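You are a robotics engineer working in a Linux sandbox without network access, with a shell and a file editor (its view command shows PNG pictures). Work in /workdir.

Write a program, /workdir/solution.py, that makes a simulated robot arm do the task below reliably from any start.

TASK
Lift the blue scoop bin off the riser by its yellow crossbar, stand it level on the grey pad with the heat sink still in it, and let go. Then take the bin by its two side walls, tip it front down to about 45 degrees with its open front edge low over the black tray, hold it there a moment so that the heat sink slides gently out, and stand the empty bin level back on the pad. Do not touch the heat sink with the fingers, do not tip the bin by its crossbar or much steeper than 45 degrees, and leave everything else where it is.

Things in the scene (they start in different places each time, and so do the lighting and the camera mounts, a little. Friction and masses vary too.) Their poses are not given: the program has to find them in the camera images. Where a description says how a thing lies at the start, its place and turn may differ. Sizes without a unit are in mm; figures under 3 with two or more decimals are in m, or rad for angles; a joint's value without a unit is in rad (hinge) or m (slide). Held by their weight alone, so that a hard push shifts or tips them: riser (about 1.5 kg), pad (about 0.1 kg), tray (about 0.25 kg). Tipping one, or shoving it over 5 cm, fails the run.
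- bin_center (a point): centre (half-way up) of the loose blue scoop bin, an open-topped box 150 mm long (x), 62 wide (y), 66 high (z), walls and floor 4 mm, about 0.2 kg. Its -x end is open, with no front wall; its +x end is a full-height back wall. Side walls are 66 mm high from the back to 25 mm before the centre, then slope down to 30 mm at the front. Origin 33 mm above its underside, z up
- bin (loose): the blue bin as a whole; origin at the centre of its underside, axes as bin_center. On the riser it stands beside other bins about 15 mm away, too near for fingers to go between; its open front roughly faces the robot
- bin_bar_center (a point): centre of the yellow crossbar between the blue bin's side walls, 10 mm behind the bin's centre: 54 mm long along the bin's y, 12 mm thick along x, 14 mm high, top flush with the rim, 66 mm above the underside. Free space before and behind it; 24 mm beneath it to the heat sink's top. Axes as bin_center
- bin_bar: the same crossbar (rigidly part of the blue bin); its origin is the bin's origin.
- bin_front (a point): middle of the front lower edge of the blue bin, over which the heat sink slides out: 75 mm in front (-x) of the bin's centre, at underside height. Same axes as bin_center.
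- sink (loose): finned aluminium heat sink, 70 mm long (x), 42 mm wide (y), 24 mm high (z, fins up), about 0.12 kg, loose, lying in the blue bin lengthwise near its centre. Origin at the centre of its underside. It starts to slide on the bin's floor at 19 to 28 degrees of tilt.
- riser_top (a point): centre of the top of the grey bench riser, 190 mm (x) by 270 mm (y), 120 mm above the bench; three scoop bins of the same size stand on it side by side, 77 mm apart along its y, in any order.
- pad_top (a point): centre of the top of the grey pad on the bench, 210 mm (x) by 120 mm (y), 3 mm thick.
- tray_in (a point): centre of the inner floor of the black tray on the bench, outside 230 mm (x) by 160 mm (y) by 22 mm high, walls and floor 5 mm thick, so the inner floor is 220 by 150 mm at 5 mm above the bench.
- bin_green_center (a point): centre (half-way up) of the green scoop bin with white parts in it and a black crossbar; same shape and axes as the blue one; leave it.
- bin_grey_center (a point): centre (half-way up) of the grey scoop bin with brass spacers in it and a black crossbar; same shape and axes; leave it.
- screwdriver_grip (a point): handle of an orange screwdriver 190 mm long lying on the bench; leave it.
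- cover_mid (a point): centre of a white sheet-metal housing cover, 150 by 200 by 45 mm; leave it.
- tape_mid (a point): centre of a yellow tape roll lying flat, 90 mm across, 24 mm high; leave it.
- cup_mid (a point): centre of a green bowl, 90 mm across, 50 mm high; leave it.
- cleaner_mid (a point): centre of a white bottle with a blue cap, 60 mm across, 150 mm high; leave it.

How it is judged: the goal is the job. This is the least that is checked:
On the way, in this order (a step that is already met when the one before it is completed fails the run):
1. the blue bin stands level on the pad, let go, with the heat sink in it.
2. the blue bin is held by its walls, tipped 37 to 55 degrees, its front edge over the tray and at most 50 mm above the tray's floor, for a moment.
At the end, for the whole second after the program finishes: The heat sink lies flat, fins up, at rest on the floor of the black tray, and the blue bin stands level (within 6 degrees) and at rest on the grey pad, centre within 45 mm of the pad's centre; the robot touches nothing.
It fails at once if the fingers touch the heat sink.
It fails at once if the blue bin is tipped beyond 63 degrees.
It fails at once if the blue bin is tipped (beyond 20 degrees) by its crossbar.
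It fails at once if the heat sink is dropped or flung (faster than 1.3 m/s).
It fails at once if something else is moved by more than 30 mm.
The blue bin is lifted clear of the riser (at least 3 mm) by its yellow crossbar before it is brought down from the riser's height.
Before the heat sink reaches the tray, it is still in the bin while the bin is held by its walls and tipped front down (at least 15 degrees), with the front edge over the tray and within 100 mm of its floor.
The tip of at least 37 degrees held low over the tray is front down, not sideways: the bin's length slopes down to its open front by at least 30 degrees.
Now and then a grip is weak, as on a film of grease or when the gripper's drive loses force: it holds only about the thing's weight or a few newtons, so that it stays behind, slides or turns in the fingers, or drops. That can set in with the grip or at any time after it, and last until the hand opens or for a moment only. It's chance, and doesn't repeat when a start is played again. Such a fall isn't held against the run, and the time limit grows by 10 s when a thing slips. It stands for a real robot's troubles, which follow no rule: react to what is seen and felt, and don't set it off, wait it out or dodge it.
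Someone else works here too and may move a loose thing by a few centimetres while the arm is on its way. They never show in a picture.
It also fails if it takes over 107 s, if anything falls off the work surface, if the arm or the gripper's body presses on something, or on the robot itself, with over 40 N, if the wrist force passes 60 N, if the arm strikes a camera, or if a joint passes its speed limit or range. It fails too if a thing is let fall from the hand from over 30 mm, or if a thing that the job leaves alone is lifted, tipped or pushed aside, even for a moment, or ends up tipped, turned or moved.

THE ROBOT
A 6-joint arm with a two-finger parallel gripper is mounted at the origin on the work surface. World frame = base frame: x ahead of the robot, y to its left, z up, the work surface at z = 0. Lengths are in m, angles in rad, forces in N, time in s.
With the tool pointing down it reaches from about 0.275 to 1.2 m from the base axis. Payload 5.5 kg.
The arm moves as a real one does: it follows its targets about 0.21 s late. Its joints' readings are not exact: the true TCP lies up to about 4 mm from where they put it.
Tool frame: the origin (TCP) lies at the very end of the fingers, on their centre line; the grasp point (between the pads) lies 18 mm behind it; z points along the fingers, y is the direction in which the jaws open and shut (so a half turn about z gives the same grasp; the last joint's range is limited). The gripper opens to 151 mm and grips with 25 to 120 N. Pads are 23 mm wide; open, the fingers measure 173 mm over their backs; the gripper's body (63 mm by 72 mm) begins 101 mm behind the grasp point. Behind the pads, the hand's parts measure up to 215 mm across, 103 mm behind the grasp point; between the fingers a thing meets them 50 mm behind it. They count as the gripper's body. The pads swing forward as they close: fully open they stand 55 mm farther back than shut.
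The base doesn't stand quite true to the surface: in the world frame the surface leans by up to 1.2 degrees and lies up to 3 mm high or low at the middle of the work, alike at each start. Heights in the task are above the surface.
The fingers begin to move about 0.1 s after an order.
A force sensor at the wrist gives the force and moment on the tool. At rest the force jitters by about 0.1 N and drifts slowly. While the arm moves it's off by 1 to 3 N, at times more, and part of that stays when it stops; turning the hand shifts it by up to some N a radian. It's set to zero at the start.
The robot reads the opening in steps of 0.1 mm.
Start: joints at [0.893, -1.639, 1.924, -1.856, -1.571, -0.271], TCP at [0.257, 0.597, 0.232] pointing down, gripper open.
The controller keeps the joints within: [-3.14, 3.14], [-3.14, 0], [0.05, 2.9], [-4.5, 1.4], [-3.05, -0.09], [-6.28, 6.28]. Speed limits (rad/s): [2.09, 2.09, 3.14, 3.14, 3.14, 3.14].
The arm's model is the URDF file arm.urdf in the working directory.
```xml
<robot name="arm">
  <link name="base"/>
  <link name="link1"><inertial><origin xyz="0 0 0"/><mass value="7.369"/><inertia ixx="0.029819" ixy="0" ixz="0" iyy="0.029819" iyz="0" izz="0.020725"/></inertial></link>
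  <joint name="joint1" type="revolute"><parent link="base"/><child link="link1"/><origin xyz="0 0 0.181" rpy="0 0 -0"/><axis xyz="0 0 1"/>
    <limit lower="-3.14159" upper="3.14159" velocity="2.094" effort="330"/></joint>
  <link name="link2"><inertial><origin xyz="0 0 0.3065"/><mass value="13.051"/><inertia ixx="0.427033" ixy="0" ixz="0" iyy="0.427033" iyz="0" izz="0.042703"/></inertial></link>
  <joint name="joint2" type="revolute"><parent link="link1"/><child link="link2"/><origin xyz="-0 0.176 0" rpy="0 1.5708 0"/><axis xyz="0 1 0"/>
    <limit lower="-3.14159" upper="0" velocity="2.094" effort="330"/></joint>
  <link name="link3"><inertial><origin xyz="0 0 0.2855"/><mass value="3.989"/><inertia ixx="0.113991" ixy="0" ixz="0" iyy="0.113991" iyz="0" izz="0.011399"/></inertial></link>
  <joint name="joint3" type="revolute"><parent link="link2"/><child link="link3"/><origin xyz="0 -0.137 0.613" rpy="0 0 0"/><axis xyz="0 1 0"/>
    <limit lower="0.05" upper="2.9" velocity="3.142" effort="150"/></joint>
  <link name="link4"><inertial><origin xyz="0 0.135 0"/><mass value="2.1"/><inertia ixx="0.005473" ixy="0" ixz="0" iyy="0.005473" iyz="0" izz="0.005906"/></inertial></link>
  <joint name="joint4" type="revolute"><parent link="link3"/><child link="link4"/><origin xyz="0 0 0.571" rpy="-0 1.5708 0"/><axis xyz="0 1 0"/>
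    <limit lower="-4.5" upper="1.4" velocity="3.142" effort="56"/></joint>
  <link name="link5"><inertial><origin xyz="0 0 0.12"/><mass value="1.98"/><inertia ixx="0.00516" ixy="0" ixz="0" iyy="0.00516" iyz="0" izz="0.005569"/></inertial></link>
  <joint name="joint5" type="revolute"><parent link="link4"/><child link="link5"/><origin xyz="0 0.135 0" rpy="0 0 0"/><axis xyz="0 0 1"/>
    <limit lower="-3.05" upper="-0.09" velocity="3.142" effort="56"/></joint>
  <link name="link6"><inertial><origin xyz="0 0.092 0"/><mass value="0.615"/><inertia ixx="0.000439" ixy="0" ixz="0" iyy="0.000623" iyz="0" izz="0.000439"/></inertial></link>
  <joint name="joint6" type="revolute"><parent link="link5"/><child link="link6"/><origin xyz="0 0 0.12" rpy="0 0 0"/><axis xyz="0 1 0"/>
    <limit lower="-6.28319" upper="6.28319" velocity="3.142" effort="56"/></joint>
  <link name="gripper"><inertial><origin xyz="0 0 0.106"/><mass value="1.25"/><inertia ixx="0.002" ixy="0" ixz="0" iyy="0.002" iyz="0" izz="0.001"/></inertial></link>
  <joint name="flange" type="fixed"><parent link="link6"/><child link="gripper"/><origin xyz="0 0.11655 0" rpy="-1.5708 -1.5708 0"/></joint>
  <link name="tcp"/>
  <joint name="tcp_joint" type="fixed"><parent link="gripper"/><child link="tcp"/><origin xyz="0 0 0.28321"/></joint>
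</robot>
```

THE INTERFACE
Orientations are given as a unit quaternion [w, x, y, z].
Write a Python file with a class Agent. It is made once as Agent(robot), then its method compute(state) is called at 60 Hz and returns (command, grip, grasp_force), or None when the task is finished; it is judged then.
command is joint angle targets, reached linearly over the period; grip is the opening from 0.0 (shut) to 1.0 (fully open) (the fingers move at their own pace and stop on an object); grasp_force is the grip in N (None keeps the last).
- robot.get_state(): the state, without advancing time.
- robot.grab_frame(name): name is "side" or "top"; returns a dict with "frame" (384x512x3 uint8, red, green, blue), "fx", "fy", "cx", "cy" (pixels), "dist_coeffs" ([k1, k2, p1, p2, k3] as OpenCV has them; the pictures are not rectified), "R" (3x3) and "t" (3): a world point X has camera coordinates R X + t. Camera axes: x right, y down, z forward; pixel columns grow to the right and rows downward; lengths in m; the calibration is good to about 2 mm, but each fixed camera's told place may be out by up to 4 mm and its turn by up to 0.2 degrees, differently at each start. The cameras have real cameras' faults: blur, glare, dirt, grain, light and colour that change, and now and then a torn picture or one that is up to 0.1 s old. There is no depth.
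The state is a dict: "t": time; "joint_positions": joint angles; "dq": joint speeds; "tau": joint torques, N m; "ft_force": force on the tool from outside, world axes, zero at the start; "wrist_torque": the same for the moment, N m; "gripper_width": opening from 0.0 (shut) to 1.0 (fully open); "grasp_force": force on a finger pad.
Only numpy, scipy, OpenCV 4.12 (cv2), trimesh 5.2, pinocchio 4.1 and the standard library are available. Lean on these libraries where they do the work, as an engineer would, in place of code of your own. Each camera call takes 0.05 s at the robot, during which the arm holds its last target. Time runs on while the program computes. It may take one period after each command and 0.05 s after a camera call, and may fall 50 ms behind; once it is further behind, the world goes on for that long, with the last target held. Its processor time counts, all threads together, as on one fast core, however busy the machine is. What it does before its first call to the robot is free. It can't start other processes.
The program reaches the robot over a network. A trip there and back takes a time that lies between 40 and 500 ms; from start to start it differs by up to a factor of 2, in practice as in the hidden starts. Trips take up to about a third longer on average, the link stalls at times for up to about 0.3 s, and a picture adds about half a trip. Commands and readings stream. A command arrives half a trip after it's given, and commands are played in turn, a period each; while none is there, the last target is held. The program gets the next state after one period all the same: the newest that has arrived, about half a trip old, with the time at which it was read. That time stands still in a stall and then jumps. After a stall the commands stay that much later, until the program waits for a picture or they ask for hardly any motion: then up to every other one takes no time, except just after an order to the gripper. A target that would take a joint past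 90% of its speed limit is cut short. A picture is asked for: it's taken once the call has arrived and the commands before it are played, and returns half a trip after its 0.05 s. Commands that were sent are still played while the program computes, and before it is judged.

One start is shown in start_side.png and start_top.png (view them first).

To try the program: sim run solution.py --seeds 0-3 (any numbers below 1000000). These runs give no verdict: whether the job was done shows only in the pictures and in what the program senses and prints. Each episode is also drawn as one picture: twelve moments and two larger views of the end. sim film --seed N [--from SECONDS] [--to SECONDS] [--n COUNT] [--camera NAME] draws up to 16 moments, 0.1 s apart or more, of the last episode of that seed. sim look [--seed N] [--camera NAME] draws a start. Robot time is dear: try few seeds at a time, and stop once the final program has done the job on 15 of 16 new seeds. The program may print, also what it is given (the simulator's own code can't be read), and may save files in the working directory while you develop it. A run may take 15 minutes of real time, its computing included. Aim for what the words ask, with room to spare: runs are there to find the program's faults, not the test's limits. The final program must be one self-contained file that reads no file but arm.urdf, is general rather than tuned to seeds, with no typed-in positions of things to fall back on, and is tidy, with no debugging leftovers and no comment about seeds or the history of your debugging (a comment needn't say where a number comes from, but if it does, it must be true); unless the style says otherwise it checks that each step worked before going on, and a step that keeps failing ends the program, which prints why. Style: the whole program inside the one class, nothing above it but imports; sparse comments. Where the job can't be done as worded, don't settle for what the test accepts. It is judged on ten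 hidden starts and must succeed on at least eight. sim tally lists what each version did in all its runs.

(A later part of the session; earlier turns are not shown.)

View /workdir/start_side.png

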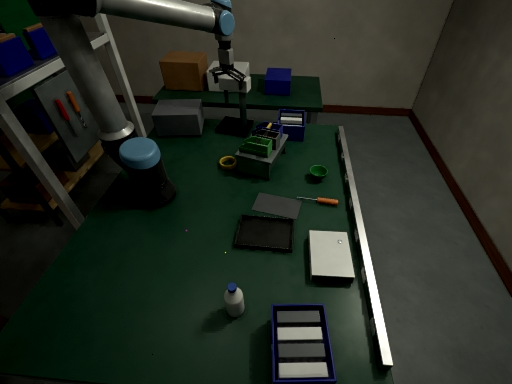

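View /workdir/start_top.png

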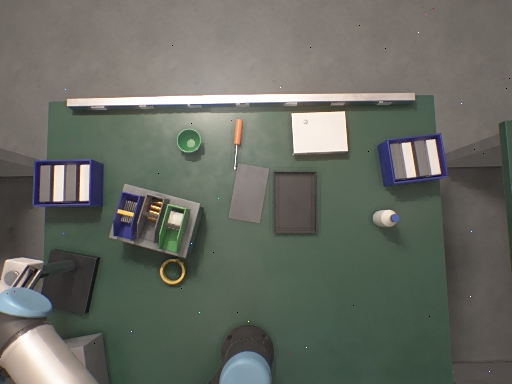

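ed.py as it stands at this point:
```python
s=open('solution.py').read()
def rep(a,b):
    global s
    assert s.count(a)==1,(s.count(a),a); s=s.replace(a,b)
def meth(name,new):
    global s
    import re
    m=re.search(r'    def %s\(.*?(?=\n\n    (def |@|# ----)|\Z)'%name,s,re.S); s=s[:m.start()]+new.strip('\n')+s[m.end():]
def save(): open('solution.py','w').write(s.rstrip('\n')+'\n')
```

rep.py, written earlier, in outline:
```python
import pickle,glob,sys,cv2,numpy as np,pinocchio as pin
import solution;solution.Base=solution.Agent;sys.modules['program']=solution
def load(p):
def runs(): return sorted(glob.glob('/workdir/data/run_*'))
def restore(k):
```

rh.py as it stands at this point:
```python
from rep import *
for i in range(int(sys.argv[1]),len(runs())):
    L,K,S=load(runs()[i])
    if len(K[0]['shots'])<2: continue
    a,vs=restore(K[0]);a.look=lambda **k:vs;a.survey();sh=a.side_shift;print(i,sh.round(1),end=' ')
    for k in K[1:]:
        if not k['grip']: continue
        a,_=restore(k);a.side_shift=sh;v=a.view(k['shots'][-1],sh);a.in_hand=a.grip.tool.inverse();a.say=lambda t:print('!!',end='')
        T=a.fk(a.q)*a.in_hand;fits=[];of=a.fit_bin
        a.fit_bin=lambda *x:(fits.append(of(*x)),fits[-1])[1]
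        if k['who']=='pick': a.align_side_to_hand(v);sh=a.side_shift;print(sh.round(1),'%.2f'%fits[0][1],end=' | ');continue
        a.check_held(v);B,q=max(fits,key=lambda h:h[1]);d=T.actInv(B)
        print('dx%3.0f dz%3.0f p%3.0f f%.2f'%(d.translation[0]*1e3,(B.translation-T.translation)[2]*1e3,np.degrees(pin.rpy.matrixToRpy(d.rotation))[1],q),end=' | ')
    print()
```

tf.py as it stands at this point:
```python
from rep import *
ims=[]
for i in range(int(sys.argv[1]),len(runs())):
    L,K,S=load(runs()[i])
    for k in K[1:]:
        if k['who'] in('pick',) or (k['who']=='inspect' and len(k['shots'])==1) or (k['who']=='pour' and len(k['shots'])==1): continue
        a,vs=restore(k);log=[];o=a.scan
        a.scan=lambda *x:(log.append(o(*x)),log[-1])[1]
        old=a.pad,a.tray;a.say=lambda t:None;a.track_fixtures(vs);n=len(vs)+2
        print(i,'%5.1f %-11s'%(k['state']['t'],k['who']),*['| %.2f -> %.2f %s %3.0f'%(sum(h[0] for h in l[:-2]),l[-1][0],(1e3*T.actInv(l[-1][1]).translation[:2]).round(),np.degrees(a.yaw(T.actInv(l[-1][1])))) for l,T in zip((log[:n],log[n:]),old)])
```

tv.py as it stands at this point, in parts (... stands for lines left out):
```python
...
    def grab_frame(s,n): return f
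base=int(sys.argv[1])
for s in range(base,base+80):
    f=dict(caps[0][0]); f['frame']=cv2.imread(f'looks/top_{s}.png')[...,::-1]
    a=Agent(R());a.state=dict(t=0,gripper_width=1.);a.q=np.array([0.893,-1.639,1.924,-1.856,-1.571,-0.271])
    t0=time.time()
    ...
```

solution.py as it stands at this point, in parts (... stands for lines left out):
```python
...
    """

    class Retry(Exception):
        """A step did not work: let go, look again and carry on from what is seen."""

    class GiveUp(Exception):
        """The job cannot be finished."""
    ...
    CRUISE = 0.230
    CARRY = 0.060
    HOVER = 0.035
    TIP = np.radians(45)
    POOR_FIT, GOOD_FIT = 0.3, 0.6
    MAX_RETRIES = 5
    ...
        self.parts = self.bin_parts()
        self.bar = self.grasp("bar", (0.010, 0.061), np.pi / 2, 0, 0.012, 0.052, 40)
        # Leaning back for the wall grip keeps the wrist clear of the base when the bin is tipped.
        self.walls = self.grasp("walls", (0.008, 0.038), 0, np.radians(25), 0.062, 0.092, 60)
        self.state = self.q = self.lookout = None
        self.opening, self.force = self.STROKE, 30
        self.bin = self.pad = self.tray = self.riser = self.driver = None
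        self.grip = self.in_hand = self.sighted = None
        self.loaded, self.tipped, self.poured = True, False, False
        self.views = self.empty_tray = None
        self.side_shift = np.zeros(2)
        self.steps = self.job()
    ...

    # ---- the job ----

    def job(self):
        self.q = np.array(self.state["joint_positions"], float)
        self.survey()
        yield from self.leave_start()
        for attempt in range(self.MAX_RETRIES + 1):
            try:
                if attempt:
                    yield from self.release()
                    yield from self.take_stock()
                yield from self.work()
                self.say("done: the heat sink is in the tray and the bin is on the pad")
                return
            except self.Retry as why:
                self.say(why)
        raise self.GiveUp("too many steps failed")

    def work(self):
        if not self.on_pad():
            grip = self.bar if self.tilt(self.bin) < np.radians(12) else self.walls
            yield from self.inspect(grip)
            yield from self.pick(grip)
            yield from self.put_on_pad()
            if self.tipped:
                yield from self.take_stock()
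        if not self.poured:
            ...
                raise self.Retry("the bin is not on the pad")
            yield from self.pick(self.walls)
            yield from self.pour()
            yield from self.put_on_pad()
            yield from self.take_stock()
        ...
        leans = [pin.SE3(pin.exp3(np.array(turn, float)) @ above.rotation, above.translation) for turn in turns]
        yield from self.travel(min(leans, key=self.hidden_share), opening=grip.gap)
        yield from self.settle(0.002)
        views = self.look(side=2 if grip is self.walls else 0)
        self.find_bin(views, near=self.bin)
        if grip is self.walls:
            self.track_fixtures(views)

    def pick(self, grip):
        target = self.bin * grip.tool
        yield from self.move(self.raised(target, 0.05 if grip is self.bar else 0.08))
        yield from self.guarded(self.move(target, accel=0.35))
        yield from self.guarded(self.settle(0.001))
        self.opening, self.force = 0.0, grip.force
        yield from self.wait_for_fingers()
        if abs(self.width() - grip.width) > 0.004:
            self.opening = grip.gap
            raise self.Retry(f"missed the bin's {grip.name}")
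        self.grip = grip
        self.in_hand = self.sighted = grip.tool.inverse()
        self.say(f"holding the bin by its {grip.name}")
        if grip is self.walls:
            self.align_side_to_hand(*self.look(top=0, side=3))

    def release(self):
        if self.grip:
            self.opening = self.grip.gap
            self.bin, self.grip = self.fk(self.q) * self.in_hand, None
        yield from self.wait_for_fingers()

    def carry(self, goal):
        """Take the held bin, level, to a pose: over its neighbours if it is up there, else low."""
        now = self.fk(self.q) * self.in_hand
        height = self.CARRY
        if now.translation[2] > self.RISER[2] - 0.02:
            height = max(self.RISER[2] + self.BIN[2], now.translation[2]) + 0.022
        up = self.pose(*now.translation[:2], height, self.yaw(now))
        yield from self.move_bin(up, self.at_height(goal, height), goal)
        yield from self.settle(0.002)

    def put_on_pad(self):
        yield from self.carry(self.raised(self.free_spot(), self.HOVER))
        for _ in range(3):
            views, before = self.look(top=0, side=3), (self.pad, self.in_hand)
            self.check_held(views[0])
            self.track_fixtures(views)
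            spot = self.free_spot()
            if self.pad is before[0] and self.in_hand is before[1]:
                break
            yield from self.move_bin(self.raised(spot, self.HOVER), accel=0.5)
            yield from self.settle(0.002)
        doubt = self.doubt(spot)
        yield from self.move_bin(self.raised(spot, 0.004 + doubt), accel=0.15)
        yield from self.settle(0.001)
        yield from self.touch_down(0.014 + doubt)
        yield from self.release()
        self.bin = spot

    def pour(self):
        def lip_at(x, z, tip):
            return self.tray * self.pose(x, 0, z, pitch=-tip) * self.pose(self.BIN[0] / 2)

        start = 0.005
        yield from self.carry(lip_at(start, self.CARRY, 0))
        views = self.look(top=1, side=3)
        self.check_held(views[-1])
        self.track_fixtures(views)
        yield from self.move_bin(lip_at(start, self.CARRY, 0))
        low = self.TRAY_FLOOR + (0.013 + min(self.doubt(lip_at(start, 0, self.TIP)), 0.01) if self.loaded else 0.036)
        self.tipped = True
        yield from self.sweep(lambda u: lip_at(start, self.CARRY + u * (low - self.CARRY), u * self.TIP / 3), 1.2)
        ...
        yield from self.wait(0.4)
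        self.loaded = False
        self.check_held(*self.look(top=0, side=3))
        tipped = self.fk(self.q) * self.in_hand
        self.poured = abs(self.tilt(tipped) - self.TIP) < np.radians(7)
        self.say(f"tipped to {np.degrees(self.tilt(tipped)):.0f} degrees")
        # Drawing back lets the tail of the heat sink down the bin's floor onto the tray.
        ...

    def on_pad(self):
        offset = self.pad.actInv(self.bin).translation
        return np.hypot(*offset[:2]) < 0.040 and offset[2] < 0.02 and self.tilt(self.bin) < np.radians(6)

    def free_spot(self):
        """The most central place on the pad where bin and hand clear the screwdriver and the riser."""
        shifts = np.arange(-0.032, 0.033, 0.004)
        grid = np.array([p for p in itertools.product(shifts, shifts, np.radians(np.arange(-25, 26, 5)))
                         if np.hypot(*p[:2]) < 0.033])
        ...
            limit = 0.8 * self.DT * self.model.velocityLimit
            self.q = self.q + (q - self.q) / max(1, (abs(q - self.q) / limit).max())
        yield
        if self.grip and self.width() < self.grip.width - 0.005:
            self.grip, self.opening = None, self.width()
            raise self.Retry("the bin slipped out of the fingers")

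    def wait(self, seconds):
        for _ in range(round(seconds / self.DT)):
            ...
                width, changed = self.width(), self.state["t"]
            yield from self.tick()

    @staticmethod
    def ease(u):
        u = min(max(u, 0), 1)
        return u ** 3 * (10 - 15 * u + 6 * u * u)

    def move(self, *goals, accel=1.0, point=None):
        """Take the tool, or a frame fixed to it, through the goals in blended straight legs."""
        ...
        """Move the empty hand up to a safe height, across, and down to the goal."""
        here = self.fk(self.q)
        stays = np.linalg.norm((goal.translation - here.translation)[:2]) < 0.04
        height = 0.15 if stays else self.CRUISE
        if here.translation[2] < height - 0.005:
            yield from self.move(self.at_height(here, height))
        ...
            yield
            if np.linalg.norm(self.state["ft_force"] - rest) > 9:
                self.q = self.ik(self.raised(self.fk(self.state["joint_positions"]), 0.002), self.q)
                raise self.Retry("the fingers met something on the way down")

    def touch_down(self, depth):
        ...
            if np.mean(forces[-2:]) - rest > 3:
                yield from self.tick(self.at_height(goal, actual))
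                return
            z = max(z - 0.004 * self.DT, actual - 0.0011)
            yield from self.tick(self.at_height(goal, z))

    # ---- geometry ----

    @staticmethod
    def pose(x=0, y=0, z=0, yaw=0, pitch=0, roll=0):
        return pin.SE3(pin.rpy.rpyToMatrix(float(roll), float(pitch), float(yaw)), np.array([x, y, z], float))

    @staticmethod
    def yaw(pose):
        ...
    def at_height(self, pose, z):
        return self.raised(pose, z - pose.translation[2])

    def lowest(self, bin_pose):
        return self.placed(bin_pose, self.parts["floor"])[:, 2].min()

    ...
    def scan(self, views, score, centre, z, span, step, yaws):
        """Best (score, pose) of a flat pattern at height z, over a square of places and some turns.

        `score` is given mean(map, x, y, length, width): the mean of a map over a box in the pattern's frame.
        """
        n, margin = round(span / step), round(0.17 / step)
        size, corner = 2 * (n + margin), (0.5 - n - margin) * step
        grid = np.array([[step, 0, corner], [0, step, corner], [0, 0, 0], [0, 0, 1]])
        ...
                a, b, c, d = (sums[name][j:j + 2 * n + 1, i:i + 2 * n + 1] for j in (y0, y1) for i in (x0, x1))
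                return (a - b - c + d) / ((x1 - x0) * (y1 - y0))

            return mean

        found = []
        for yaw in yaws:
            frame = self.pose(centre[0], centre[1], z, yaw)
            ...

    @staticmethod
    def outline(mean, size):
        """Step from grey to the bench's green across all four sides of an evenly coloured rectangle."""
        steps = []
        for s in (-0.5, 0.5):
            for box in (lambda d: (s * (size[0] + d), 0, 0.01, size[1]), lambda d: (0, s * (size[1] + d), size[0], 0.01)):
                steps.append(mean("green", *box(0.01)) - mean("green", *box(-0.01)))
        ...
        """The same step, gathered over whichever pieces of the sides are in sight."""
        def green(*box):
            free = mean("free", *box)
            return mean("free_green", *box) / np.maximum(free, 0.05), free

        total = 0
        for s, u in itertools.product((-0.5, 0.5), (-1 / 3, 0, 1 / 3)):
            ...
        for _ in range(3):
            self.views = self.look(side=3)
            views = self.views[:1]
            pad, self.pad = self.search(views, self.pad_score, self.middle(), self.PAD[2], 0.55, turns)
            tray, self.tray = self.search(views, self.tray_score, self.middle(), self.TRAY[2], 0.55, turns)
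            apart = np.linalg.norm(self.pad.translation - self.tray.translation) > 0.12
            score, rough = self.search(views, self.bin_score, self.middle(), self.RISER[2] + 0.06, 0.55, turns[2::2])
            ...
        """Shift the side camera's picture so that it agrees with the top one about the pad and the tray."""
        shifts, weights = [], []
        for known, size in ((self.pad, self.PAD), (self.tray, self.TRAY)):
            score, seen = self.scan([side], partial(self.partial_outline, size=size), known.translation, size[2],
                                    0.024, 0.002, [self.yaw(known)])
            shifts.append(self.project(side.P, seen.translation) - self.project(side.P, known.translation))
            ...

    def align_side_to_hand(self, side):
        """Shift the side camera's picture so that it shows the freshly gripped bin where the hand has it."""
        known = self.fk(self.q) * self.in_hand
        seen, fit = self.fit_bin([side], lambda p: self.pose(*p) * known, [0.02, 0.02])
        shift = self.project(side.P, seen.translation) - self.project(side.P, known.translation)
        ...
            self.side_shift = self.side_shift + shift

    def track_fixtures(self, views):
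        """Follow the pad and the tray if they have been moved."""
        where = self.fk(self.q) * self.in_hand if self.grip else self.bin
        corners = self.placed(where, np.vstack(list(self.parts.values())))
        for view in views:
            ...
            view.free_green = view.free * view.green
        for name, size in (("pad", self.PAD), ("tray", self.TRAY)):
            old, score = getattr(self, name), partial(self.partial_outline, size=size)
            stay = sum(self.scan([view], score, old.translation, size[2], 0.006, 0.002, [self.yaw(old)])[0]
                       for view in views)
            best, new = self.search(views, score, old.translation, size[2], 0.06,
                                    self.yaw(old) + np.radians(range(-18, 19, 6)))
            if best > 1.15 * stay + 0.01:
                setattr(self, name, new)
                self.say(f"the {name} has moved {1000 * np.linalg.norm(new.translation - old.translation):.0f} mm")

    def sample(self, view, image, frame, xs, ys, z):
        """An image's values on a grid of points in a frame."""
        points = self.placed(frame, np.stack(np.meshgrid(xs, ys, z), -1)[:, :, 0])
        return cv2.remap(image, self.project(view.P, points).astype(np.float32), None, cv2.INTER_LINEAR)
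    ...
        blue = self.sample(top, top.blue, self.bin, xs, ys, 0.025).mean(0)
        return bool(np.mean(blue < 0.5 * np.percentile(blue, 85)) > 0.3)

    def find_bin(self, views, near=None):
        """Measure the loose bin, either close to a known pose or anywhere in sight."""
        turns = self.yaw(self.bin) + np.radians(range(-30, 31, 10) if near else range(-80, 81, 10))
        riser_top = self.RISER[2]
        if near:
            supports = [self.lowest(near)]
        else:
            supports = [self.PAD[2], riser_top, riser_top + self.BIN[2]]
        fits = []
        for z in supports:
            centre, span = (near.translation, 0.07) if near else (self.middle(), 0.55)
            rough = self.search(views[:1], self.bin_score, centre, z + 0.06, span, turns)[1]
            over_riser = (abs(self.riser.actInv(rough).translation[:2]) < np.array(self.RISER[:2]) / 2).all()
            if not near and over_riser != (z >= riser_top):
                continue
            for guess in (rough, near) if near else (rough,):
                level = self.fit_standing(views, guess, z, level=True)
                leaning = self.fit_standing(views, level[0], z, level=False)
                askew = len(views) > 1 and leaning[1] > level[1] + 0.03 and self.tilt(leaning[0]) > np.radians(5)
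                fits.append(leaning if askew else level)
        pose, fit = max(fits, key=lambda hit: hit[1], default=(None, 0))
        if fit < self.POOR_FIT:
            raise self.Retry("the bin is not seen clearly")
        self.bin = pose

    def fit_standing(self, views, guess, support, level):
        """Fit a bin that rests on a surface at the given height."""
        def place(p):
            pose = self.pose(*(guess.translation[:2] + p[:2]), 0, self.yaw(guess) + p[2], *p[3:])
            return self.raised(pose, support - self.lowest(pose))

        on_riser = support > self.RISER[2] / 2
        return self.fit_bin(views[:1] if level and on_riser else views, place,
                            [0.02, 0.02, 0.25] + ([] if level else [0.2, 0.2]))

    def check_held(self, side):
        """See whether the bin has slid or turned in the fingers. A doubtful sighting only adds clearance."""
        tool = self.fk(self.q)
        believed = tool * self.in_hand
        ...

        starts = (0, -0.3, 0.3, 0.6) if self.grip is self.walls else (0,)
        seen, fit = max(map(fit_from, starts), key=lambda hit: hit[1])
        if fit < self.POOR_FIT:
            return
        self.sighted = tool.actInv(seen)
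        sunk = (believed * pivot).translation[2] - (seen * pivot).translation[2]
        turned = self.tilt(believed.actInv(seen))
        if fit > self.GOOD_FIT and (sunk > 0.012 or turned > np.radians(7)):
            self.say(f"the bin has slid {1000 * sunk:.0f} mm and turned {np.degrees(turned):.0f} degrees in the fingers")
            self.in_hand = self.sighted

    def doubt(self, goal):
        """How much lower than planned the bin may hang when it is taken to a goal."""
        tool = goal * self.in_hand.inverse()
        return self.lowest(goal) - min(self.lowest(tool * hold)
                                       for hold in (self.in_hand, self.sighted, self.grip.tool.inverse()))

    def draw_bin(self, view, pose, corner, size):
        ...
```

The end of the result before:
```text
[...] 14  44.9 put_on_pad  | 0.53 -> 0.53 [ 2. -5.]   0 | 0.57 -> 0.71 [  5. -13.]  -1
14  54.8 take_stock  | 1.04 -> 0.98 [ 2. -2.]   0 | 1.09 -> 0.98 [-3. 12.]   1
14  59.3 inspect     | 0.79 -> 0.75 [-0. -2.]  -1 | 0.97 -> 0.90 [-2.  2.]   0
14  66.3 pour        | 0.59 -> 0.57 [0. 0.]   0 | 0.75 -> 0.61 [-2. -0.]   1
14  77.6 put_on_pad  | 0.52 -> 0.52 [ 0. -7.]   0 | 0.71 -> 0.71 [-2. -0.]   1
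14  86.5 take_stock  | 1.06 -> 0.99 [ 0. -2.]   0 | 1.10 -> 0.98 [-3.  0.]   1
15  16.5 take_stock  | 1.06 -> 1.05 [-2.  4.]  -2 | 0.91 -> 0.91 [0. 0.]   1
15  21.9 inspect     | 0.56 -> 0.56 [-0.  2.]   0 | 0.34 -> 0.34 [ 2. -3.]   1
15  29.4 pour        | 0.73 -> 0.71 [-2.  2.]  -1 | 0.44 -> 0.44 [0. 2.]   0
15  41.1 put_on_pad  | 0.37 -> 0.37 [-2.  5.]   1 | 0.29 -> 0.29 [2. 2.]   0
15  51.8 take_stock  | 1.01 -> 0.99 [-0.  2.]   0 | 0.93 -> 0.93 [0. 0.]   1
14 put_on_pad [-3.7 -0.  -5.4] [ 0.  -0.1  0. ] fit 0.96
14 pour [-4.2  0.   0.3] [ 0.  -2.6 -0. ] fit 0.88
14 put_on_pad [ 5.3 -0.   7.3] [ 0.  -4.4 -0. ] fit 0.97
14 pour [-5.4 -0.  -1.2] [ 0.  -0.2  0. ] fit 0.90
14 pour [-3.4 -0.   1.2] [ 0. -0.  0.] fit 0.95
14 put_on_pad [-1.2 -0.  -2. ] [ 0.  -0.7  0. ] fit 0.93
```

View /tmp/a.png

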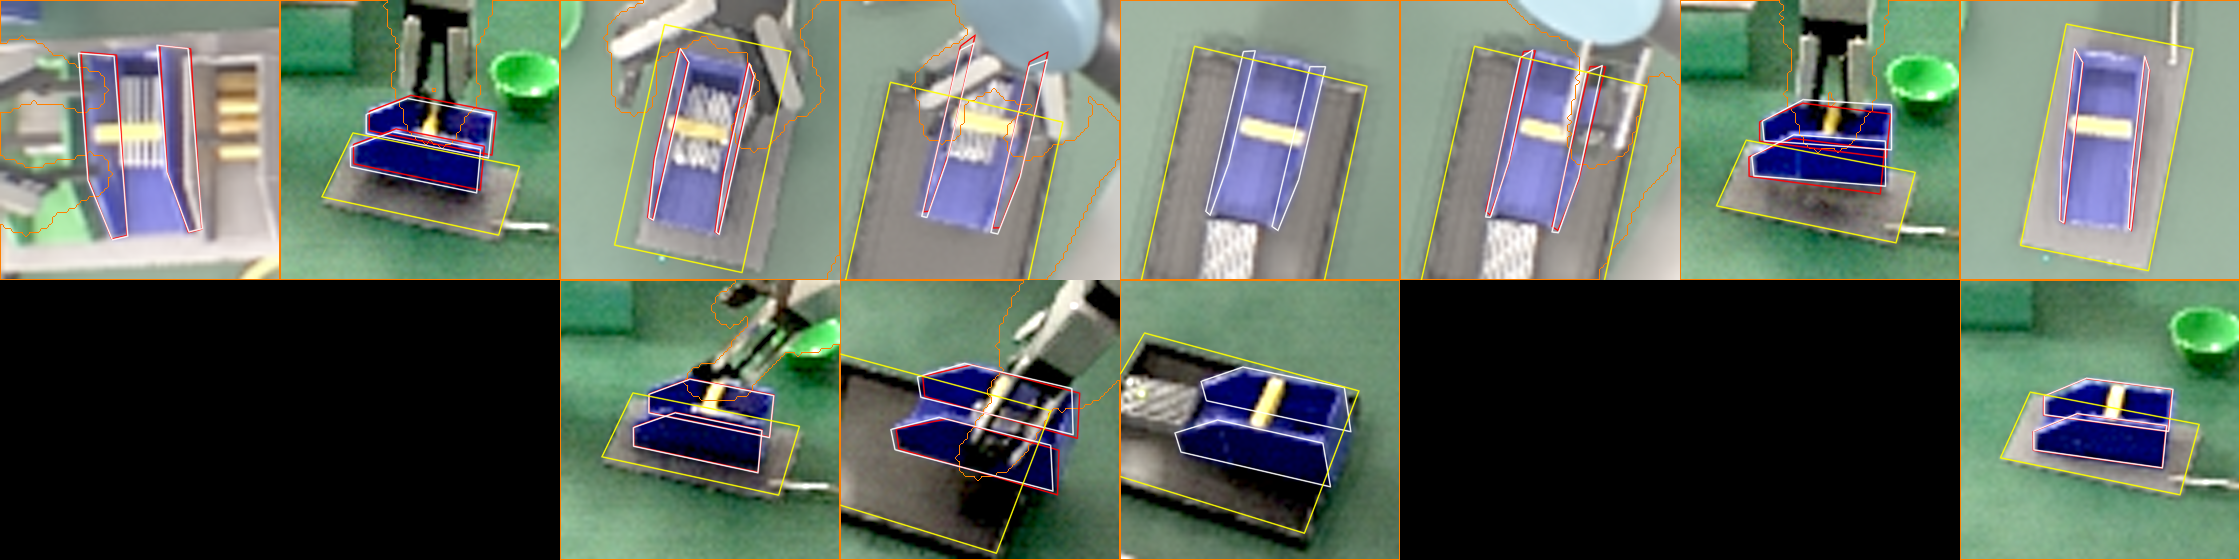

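```bash
cd /workdir; python - <<'E'
from ed import *
rep('''        """A step did not work: let go, look again and carry on from what is seen."""
''','''        """A step did not work: carry on from where the bin now stands."""

    class Lost(Retry):
        """A step did not work and the bin must be searched for."""
''')
rep("TIP = np.radians(45)","TIP = np.radians(45)")
rep("0.062, 0.092, 60)","0.062, 0.090, 60)")
rep("self.grip = self.in_hand = self.sighted = None","self.grip = self.gripped_width = self.in_hand = self.sighted = None\n        self.felt_slip = False")
meth('job','''
    def job(self):
        self.q = np.array(self.state["joint_positions"], float)
        self.survey()
        yield from self.leave_start()
        lost = False
        for _ in range(self.MAX_RETRIES + 1):
            try:
                if lost:
                    yield from self.release()
                    yield from self.take_stock()
                yield from self.work()
                self.say("done: the heat sink is in the tray and the bin is on the pad")
                return
            except self.Retry as why:
                self.say(why)
                lost = isinstance(why, self.Lost)
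        raise self.GiveUp("too many steps failed")
''')
rep("""        views = self.look(side=2 if grip is self.walls else 0)
        self.find_bin(views, near=self.bin)
""","""        views = self.look(side=0 if self.is_high(self.bin) else 2)
        self.find_bin(views, near=self.bin)
""")
meth('pick','''
    def pick(self, grip):
        target = self.bin * grip.tool
        yield from self.move(self.raised(target, 0.05 if grip is self.bar else 0.08))
        yield from self.guarded(self.move(target, accel=0.35))
        yield from self.guarded(self.settle(0.001))
        self.force = grip.force
        yield from self.set_fingers(0)
        if abs(self.width() - grip.width) > 0.005:
            raise self.Lost(f"missed the bin's {grip.name}")
        self.grip, self.gripped_width, self.felt_slip = grip, self.width(), False
        self.in_hand = self.sighted = grip.tool.inverse()
        self.say(f"holding the bin by its {grip.name}")
        if grip is self.walls:
            self.align_side_to_hand(*self.look(top=0, side=3))
        height = self.CARRY
        if self.is_high(self.bin):
            height = max(self.RISER[2] + self.BIN[2], self.bin.translation[2]) + 0.022
        yield from self.move_bin(self.pose(*self.bin.translation[:2], height, self.yaw(self.bin)))
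        yield from self.settle(0.005)
        if self.weak():
            yield from self.set_down(self.bin)
            raise self.Retry(f"the grip on the {grip.name} is weak")
''')
meth('release','''
    def release(self):
        if self.grip:
            opening, self.grip = self.grip.gap, None
        else:
            yield from self.set_fingers(self.opening)
            opening = max(self.opening, self.width() + 0.015)
        yield from self.set_fingers(opening)

    def weak(self):
        return self.state["grasp_force"] < 0.4 * self.force

    def held(self):
        return self.fk(self.q) * self.in_hand

    def is_high(self, bin_pose):
        return bin_pose.translation[2] > self.RISER[2] - 0.02
''')
rep("opening = max(self.opening, self.width() + 0.015)","opening = self.opening or self.width() + 0.015")
meth('carry','''
    def carry(self, goal):
        """Take the held bin across at its present height, then down to a pose."""
        yield from self.move_bin(self.at_height(goal, max(self.held().translation[2], self.CARRY)), goal)
        yield from self.settle(0.002)
''')
meth('put_on_pad','''
    def put_on_pad(self):
        yield from self.carry(self.raised(self.free_spot(), self.HOVER))
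        for _ in range(3):
            views = self.look(top=0, side=3)
            shifted, moved = self.check_held(views[0]), self.track_fixtures(views)
            if not (shifted or moved):
                break
            yield from self.move_bin(self.raised(self.free_spot(), self.HOVER), accel=0.5)
            yield from self.settle(0.002)
        yield from self.set_down(self.free_spot())

    def set_down(self, spot):
        margin = 0.006 + self.doubt(spot)
        yield from self.move_bin(self.raised(spot, margin), accel=0.15)
        yield from self.settle(0.001)
        yield from self.touch_down(margin + 0.010)
        yield from self.release()
        self.bin = spot
''')
rep("""        self.check_held(views[-1])
        self.track_fixtures(views)
        yield from self.move_bin(lip_at(start, self.CARRY, 0))
""","""        self.track_fixtures(views)
        if self.check_held(views[-1]) or self.weak():
            yield from self.put_on_pad()
            raise self.Retry("the grip on the walls is not firm enough to pour")
        yield from self.move_bin(lip_at(start, self.CARRY, 0))
""")
rep("        tipped = self.fk(self.q) * self.in_hand\n","        tipped = self.held()\n")
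rep("known = self.fk(self.q) * self.in_hand","known = self.held()")
rep("where = self.fk(self.q) * self.in_hand if","where = self.held() if")
rep("np.hypot(*offset[:2]) < 0.040","np.hypot(*offset[:2]) < 0.042")
rep("np.arange(-0.032, 0.033, 0.004)","np.arange(-0.030, 0.031, 0.003)");rep("< 0.033])","< 0.031])")
rep("""        if self.grip and self.width() < self.grip.width - 0.005:
            self.grip, self.opening = None, self.width()
            raise self.Retry("the bin slipped out of the fingers")
""","""        if self.grip:
            narrowed = self.gripped_width - self.width()
            self.felt_slip |= self.weak() or abs(narrowed) > 0.0007
            if narrowed > 0.005:
                self.grip = None
                raise self.Lost("the bin slipped out of the fingers")
""")
meth('wait_for_fingers','''
    def set_fingers(self, opening):
        """Order an opening and wait until the fingers have reached it or have stopped on something."""
        self.opening = opening
        began = changed = self.state["t"]
        width = self.width()
        while self.state["t"] < began + 2:
            if abs(self.width() - width) > 0.0002:
                width, changed = self.width(), self.state["t"]
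            stopped = opening == 0 and self.state["grasp_force"] > 2 and self.state["t"] > changed + 0.15
            if stopped or abs(width - opening) < 0.002:
                return
            yield from self.tick()
''')
rep("height = 0.15 if stays else self.CRUISE","height = 0.15 if stays else max(self.CRUISE, min(here.translation[2] + 0.06, goal.translation[2]))")
rep('raise self.Retry("the fingers met','raise self.Lost("the fingers met')
rep('raise self.Retry("the bin is not seen','raise self.Lost("the bin is not seen')
rep("z = max(z - 0.004 * self.DT, actual - 0.0011)","lead = 0.003 if self.weak() else 0.0011\n            z = max(z - 3.5 * lead * self.DT, actual - lead)")
rep("z = max(z - 3.5 * lead * self.DT, actual - lead)","z = min(z, max(z - 3.5 * lead * self.DT, actual - lead))")
# silhouettes of things with height
rep("""            return mean

""","""            eye = frame.actInv(view.eye)
            mean.skew = abs(eye[:2]) / eye[2]
            return mean

""")
rep("""the mean of a map over a box in the pattern's frame.
""","""the mean of a map over a box in the pattern's frame.
        mean.skew is how much a unit of height widens a silhouette along x and y.
""")
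rep('''rectangle."""
        steps = []
''','''rectangle."""
        size, steps = size[:2] + size[2] * mean.skew, []
''')
rep("        total = 0\n","        size, total = size[:2] + size[2] * mean.skew, 0\n")
rep("self.middle(), self.PAD[2], 0.55","self.middle(), self.PAD[2] / 2, 0.55");rep("self.middle(), self.TRAY[2], 0.55","self.middle(), self.TRAY[2] / 2, 0.55")
rep("known.translation, size[2],","known.translation, size[2] / 2,");rep("old.translation, size[2], 0.006","old.translation, size[2] / 2, 0.006");rep("old.translation, size[2], 0.06","old.translation, size[2] / 2, 0.06")
rep("if best > 1.15 * stay + 0.01:\n                setattr(self, name, new)\n","if best > 1.05 * stay + 0.01:\n                setattr(self, name, new)\n                moved = True\n")
rep('''        """Follow the pad and the tray if they have been moved."""
''','''        """Follow the pad and the tray; true if either has been moved."""
        moved = False
''')
rep(''':.0f} mm")

    def sample''',''':.0f} mm")
        return moved

    def sample''')
meth('find_bin','''
    def find_bin(self, views, near=None):
        """Measure the loose bin, either close to a known pose or anywhere in sight."""
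        if near is None:
            centre, span, turn = self.middle(), 0.55, 80
            supports = (self.PAD[2], self.RISER[2], self.RISER[2] + self.BIN[2])
        else:
            centre, span, turn, supports = near.translation, 0.07, 30, (self.lowest(near),)
        turns = self.yaw(self.bin) + np.radians(range(-turn, turn + 1, 10))
        fits = []
        for z in supports:
            rough = self.search(views[:1], self.bin_score, centre, z + 0.06, span, turns)[1]
            if near is not None:
                fits += [self.fit_resting(views, guess, z) for guess in (rough, near)]
            elif self.over(self.riser, self.RISER, rough) == (z >= self.RISER[2]):
                fits.append(self.fit_resting(views, rough, z))
        pose, fit = max(fits, key=lambda hit: hit[1], default=(None, 0))
        if fit < self.POOR_FIT:
            raise self.Lost("the bin is not seen clearly")
        self.bin = pose

    def fit_resting(self, views, guess, support):
        """Fit the bin level, or leaning if both cameras show that. Over the tray a lean is to be expected."""
        if support >= self.RISER[2] / 2:
            views = views[:1]
        level, fit = self.fit_standing(views, guess, support, level=True)
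        if len(views) > 1:
            leaning, leaning_fit = self.fit_standing(views, level, support, level=False)
            if self.over(self.tray, np.add(self.TRAY, 0.04), level):
                return leaning, leaning_fit
            if leaning_fit > fit + 0.05 and self.tilt(leaning) > np.radians(8):
                return leaning, leaning_fit
        return level, fit
''')
rep("""        on_riser = support > self.RISER[2] / 2
        return self.fit_bin(views[:1] if level and on_riser else views, place,
                            [0.02, 0.02, 0.25] + ([] if level else [0.2, 0.2]))""","""        return self.fit_bin(views, place, [0.02, 0.02, 0.25] + ([] if level else [0.2, 0.2]))""")
rep('''    def lowest(''','''    @staticmethod
    def over(frame, size, pose):
        return bool((abs(frame.actInv(pose).translation[:2]) < np.array(size[:2]) / 2).all())

    def lowest(''')
rep('''        """See whether the bin has slid or turned in the fingers. A doubtful sighting only adds clearance."""''','''        """True if the bin has clearly slid or turned in the fingers. A lesser sighting only adds clearance."""''')
rep("""        if fit < self.POOR_FIT:
            return
        self.sighted""","""        if fit < self.POOR_FIT:
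            return False
        self.sighted""")
rep("""        if fit > self.GOOD_FIT and (sunk > 0.012 or turned > np.radians(7)):
""","""        shifted = fit > self.GOOD_FIT and (sunk > 0.015 or turned > np.radians(10))
        if shifted:
""")
rep("            self.in_hand = self.sighted\n","            self.in_hand = self.sighted\n        return shifted\n")
rep("""        return self.lowest(goal) - min(self.lowest(tool * hold)
                                       for hold in (self.in_hand, self.sighted, self.grip.tool.inverse()))""","""        lowest = min(self.lowest(tool * hold) for hold in (self.in_hand, self.sighted, self.grip.tool.inverse()))
        return self.lowest(goal) - lowest + (0.008 if self.felt_slip else 0)""")
save()
E
sed -i 's/a.top/a.views[0]/; /false sink/d; s/f=dict(caps\[0\]\[0\])/f=dict(caps[0][0])/' tv.py
python - <<'E'
import sys;sys.path.insert(0,'/workdir')
from rep import *
for i in range(2,len(runs())):
    L,K,S=load(runs()[i])
    for k in K:
        if k['who']=='take_stock':
            a,vs=restore(k);a.views=vs;a.find_bin(vs)
            if a.over(a.tray,a.TRAY,a.bin) : print(i,a.tray.actInv(a.bin).translation,np.degrees(pin.rpy.matrixToRpy(a.bin.rotation)))
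E
python rh.py 2; python tf.py 2 | awk '{print}' | head -90
```

```text
14 [0.047 0.004 0.011] [  0.359  -5.711 -13.759]
2 [ 1.  -0.8] dx -7 dz-10 p  1 f0.92 | [0.1 0.3] 0.88 | dx -5 dz -4 p -3 f0.86 | dx -1 dz -2 p -1 f0.93 | dx -1 dz -1 p -2 f0.93 | 
3 [-1.7 -0.8] dx  3 dz-12 p  1 f0.95 | 
4 [ 1.7 -0.4] dx -6 dz -7 p  0 f0.96 | [ 1.3 -0. ] 0.88 | dx -1 dz -4 p  0 f0.85 | dx -1 dz -0 p  1 f0.94 | dx -1 dz -5 p  0 f0.95 | 
5 [ 1.  -0.7] dx -1 dz -3 p -5 f0.59 | [0.7 1.2] 0.66 | dx -4 dz -3 p  5 f0.65 | dx  3 dz  4 p -0 f0.95 | dx -1 dz -0 p  2 f0.66 | 
6 [-1.7 -0.8] dx  3 dz-10 p  0 f0.94 | dx  4 dz-10 p -0 f0.94 | [-2.9 -0.4] 0.83 | dx  2 dz -2 p -4 f0.71 | dx -3 dz -7 p -1 f0.89 | dx  2 dz -2 p -5 f0.89 | 
7 [-0.8 -1.1] dx  3 dz-14 p -2 f0.88 | [-1.   0.5] 0.74 | dx -4 dz -1 p -4 f0.84 | dx -2 dz -2 p -1 f0.94 | dx  2 dz -1 p -6 f0.83 | 
8 [ 1.  -0.7] dx -3 dz -7 p  3 f0.66 | [1.1 1. ] 0.64 | dx -5 dz -2 p  6 f0.64 | dx  3 dz  3 p -2 f0.95 | dx  2 dz -3 p  0 f0.74 | 
9 [-1.8 -0. ] dx 15 dz  3 p-23 f0.60 | dx 16 dz  3 p-23 f0.55 | [-0.9  0.1] 0.73 | dx -7 dz -2 p -4 f0.70 | dx -5 dz -9 p -8 f0.96 | dx  3 dz -2 p -4 f0.67 | 
10 [ 1.4 -0.5] dx -7 dz -8 p  1 f0.97 | [1.  0.8] 0.92 | dx -1 dz -5 p -0 f0.91 | dx -2 dz -2 p -0 f0.99 | dx -1 dz -3 p -1 f0.97 | 
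11 [0.1 1.4] dx -1 dz -3 p  1 f0.95 | dx -0 dz -4 p -0 f0.96 | [-0.2  1.3] 0.87 | dx -4 dz -4 p -0 f0.86 | dx -2 dz -4 p -0 f0.96 | dx  0 dz -2 p -0 f0.89 | 
12 [-0.4  0.2] dx  1 dz -9 p  2 f0.95 | [-0.2  1.2] 0.87 | dx -3 dz -2 p  1 f0.92 | !!dx-24 dz-38 p 19 f0.96 | !!dx-19 dz-38 p 17 f0.97 | [-0.   1.4] 0.91 | dx -3 dz -2 p -1 f0.94 | dx -2 dz -2 p  0 f0.98 | dx -1 dz -2 p  2 f0.92 | 
13 [-0.8  1.7] dx -1 dz -6 p -1 f0.91 | dx -0 dz -6 p -1 f0.96 | [-1.6  1.3] 0.87 | !!dx  5 dz-42 p -8 f0.82 | !!dx -2 dz-41 p -5 f0.96 | !!dx  8 dz-40 p-11 f0.88 | 
14 [-1.5 -0.5] !!dx -4 dz-15 p  1 f0.96 | [-1.8 -0.9] 0.91 | dx -5 dz  0 p -2 f0.88 | dx  5 dz  7 p -4 f0.97 | [-1.3 -1. ] 0.88 | dx -6 dz -2 p  0 f0.90 | dx -3 dz -1 p -0 f0.95 | dx -1 dz -2 p -1 f0.93 | 
15 [-0. -0.] [0.1 1.2] 0.77 | dx -3 dz -3 p -2 f0.69 | dx -4 dz -3 p -1 f0.95 | dx -4 dz -3 p -1 f0.93 | 
2  11.5 put_on_pad  | 0.23 -> 0.23 [-2.  5.]  -1 | 0.42 -> 0.43 [-3.  5.]  -2
2  20.1 inspect     | 0.40 -> 0.40 [-2.  4.]  -0 | 0.65 -> 0.61 [-5.  5.]  -1
2  27.6 pour        | 0.34 -> 0.33 [2. 2.]  -1 | 0.49 -> 0.47 [2. 7.]  -1
2  39.4 put_on_pad  | 0.32 -> 0.33 [5. 7.]  -1 | 0.55 -> 0.55 [-0.  7.]   1
2  49.6 take_stock  | 0.46 -> 0.45 [3. 2.]  -0 | 0.60 -> 0.58 [2. 3.]  -2
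3  11.4 put_on_pad  | 0.11 -> 0.17 [-20.   2.]   0 | 0.15 -> 0.15 [-0.  6.]  -1
3  20.1 inspect     | 0.21 -> 0.36 [-22.  -0.]   0 | 0.18 -> 0.17 [-0.  1.]   1
3  25.4 take_stock  | 0.49 -> 0.49 [2. 2.]   1 | 0.60 -> 0.59 [-0. -2.]   0
4  10.5 put_on_pad  | 0.23 -> 0.54 [ 8. 37.]   1 | 0.84 -> 0.86 [0. 6.]   1
4  19.1 inspect     | 0.81 -> 0.80 [0. 2.]   0 | 1.00 -> 0.97 [-0.  5.]   1
4  26.0 pour        | 0.76 -> 0.77 [ 2. -2.]  -1 | 0.78 -> 0.77 [2. 3.]  -1
4  37.5 put_on_pad  | 0.63 -> 0.63 [0. 0.]   0 | 0.84 -> 0.85 [2. 3.]   1
4  47.5 take_stock  | 0.94 -> 0.94 [ 2. -0.]   0 | 1.20 -> 1.19 [2. 3.]   1
5  12.0 put_on_pad  | 0.63 -> 0.64 [ 2. -0.]  -3 | 0.94 -> 0.94 [0. 3.]   1
5  24.5 inspect     | 0.65 -> 0.66 [-3. -1.]  -3 | 1.29 -> 1.27 [-0.  2.]   2
5  32.7 pour        | 0.61 -> 0.60 [0. 0.]   0 | 0.85 -> 0.84 [ 1. -2.]   2
5  45.4 put_on_pad  | 0.54 -> 0.64 [  5. -16.]  -4 | 0.95 -> 0.95 [7. 0.]   1
6  11.6 put_on_pad  | 0.10 -> 0.16 [-20.  -0.]  -1 | 0.15 -> 0.15 [0. 6.]   0
6  13.2 put_on_pad  | 0.13 -> 0.13 [2. 4.]   2 | 0.15 -> 0.15 [0. 6.]   0
6  21.4 inspect     | 0.45 -> 0.45 [2. 0.]   1 | 0.26 -> 0.27 [ 0. 10.]  -2
6  28.4 pour        | 0.60 -> 0.60 [2. 0.]   2 | 0.29 -> 0.26 [5. 5.]   0
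6  39.9 put_on_pad  | 0.13 -> 0.13 [ 5. -3.]   1 | 0.14 -> 0.14 [5. 3.]  -1
6  50.8 take_stock  | 0.45 -> 0.47 [2. 0.]   3 | 0.62 -> 0.61 [2. 0.]   0
7  11.8 put_on_pad  | 0.10 -> 0.11 [ 6. 11.]  -5 | 0.33 -> 0.37 [-2. 12.]   2
7  20.2 inspect     | 0.41 -> 0.41 [2. 3.]   1 | 0.38 -> 0.38 [-4. 12.]   3
7  27.4 pour        | 0.66 -> 0.65 [0. 0.]   0 | 0.41 -> 0.37 [-2. 11.]   2
7  38.9 put_on_pad  | 0.10 -> 0.10 [4. 8.]  -3 | 0.39 -> 0.39 [-4.  7.]   1
7  49.6 take_stock  | 0.65 -> 0.63 [0. 0.]   0 | 0.82 -> 0.72 [-2.  2.]   0
8  12.0 put_on_pad  | 0.64 -> 0.64 [2. 2.]  -2 | 0.93 -> 0.94 [0. 3.]   1
8  21.6 inspect     | 0.72 -> 0.72 [2. 2.]   0 | 1.20 -> 1.18 [2. 2.]   2
8  29.9 pour        | 0.61 -> 0.60 [0. 0.]   1 | 0.79 -> 0.78 [-0. -2.]  -1
8  42.5 put_on_pad  | 0.62 -> 0.65 [ 2. -3.]  -4 | 0.95 -> 0.95 [-2.  5.]   1
8  52.1 take_stock  | 1.11 -> 1.12 [0. 0.]  -1 | 1.41 -> 1.37 [-0.  2.]   1
9  10.8 put_on_pad  | 0.17 -> 0.31 [-23.   2.]   0 | 0.68 -> 0.69 [-5.  3.]   1
9  12.3 put_on_pad  | 0.30 -> 0.30 [4. 4.]   1 | 0.68 -> 0.68 [-5.  3.]   1
9  22.9 inspect     | 0.40 -> 0.34 [-2. -0.]   2 | 1.04 -> 1.04 [-2.  2.]   1
9  30.4 pour        | 0.57 -> 0.53 [-7. -5.]   2 | 0.80 -> 0.79 [-2. -0.]   1
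9  42.1 put_on_pad  | 0.30 -> 0.30 [-5.  4.]   1 | 0.65 -> 0.66 [-7. -0.]   2
9  50.8 take_stock  | 0.59 -> 0.58 [-3. -2.]   0 | 1.02 -> 0.98 [-4. -2.]   1
10  11.1 put_on_pad  | 0.41 -> 0.41 [-3.  5.]   0 | 0.53 -> 0.53 [0. 5.]   1
10  18.7 inspect     | 0.57 -> 0.56 [-2.  2.]   0 | 0.63 -> 0.58 [0. 3.]   2
10  26.0 pour        | 0.48 -> 0.48 [0. 0.]   0 | 0.66 -> 0.58 [2. 1.]   1
10  37.9 put_on_pad  | 0.41 -> 0.41 [-3.  4.]   1 | 0.54 -> 0.55 [0. 5.]   1
10  47.5 take_stock  | 0.69 -> 0.68 [-0.  2.]   0 | 0.91 -> 0.86 [2. 0.]   1
11  10.9 put_on_pad  | 0.08 -> 0.36 [17. 20.]   0 | 0.68 -> 0.68 [-5.  7.]   0
11  12.3 put_on_pad  | 0.42 -> 0.42 [-2.  2.]   0 | 0.68 -> 0.68 [-5.  7.]   0
11  19.7 inspect     | 0.70 -> 0.68 [-3.  0.]   1 | 0.73 -> 0.71 [-5.  5.]   0
11  26.7 pour        | 0.68 -> 0.67 [-2. -3.]  -2 | 0.55 -> 0.55 [-3.  0.]   0
11  38.2 put_on_pad  | 0.41 -> 0.41 [ 0. -5.]   0 | 0.64 -> 0.64 [-5. -0.]   0
11  47.4 take_stock  | 0.41 -> 0.41 [ 0. -3.]  -1 | 0.75 -> 0.74 [-2. -2.]   0
12  11.4 put_on_pad  | 0.54 -> 0.54 [2. 7.]  -0 | 0.81 -> 0.81 [-2.  4.]   0
12  18.6 inspect     | 0.79 -> 0.76 [2. 3.]   1 | 0.86 -> 0.84 [-2.  2.]   0
12  25.2 pour        | 0.86 -> 0.85 [-0.  2.]   1 | 0.70 -> 0.69 [-2.  2.]   0
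12  36.3 put_on_pad  | 0.54 -> 0.54 [2. 4.]  -0 | 0.81 -> 0.81 [-2.  2.]   0
12  45.4 take_stock  | 0.83 -> 0.80 [2. 2.]  -0 | 1.00 -> 0.97 [-2.  0.]   0
12  46.6 take_stock  | 0.76 -> 0.74 [2. 2.]  -0 | 1.00 -> 0.97 [0. 0.]   0
12  51.8 inspect     | 0.75 -> 0.74 [2. 2.]   1 | 0.87 -> 0.86 [-2.  0.]   0
12  58.4 pour        | 0.86 -> 0.84 [0. 3.]   1 | 0.69 -> 0.69 [-2.  2.]   0
12  69.3 put_on_pad  | 0.53 -> 0.53 [2. 5.]  -0 | 0.81 -> 0.81 [-2.  2.]   0
12  79.2 take_stock  | 0.83 -> 0.80 [2. 2.]  -0 | 1.00 -> 0.97 [-2.  0.]   0
13  12.3 take_stock  | 1.03 -> 0.96 [-0.  2.]   0 | 0.94 -> 0.88 [-2. -0.]   0
13  23.2 put_on_pad  | 0.12 -> 0.31 [-28.  10.]  -1 | 0.53 -> 0.53 [-2.  3.]   0
13  24.9 put_on_pad  | 0.29 -> 0.29 [-0.  2.]   1 | 0.53 -> 0.53 [-2.  3.]   0
13  32.6 inspect     | 0.46 -> 0.44 [0. 0.]   2 | 0.55 -> 0.54 [-2.  2.]   0
13  40.1 pour        | 0.54 -> 0.53 [ 3. -5.]   1 | 0.55 -> 0.55 [ 2. -2.]   1
13  52.7 put_on_pad  | 0.28 -> 0.29 [ 7. -5.]   1 | 0.52 -> 0.53 [ 3. -5.]   0
13  62.7 take_stock  | 0.79 -> 0.78 [ 3. -5.]   1 | 0.93 -> 0.93 [ 2. -3.]   0
14  10.6 put_on_pad  | 0.51 -> 0.52 [ 3. -8.]   1 | 0.71 -> 0.71 [-3.  4.]  -1
14  17.1 inspect     | 0.65 -> 0.68 [  3. -11.]   2 | 1.00 -> 0.96 [-3.  2.]   0
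14  24.1 pour        | 0.33 -> 0.61 [  5. -18.]   1 | 0.80 -> 0.79 [ 2. -3.]   0
14  33.8 take_stock  | 0.96 -> 0.95 [0. 0.]   0 | 1.30 -> 1.29 [ 2. -3.]   0
14  44.9 put_on_pad  | 0.53 -> 0.53 [ 2. -3.]   0 | 0.70 -> 0.70 [ 2. -3.]  -1
14  54.8 take_stock  | 1.05 -> 1.03 [0. 0.]   0 | 1.11 -> 1.18 [-5. 10.]   1
14  59.3 inspect     | 0.79 -> 0.78 [ 2. -2.]  -1 | 0.93 -> 0.99 [-5. 10.]   1
14  66.3 pour        | 0.58 -> 0.57 [0. 0.]   0 | 0.79 -> 0.83 [-3. 10.]   1
14  77.6 put_on_pad  | 0.52 -> 0.52 [-2. -3.]   0 | 0.69 -> 0.70 [-7.  8.]   1
14  86.5 take_stock  | 1.08 -> 1.04 [0. 0.]   0 | 1.13 -> 1.17 [-5. 10.]   1
15  16.5 take_stock  | 1.06 -> 1.04 [-2.  3.]  -2 | 0.84 -> 0.76 [ 0. -5.]   1
15  21.9 inspect     | 0.55 -> 0.54 [-0.  2.]   0 | 0.32 -> 0.30 [-3.  1.]   3
15  29.4 pour        | 0.71 -> 0.69 [-2.  2.]  -1 | 0.39 -> 0.37 [ 0. -2.]   1
15  41.1 put_on_pad  | 0.36 -> 0.37 [-2.  9.]   0 | 0.29 -> 0.29 [-1.  5.]   0
15  51.8 take_stock  | 0.99 -> 0.95 [-2.  3.]   0 | 0.84 -> 0.80 [ 0. -2.]   2
```

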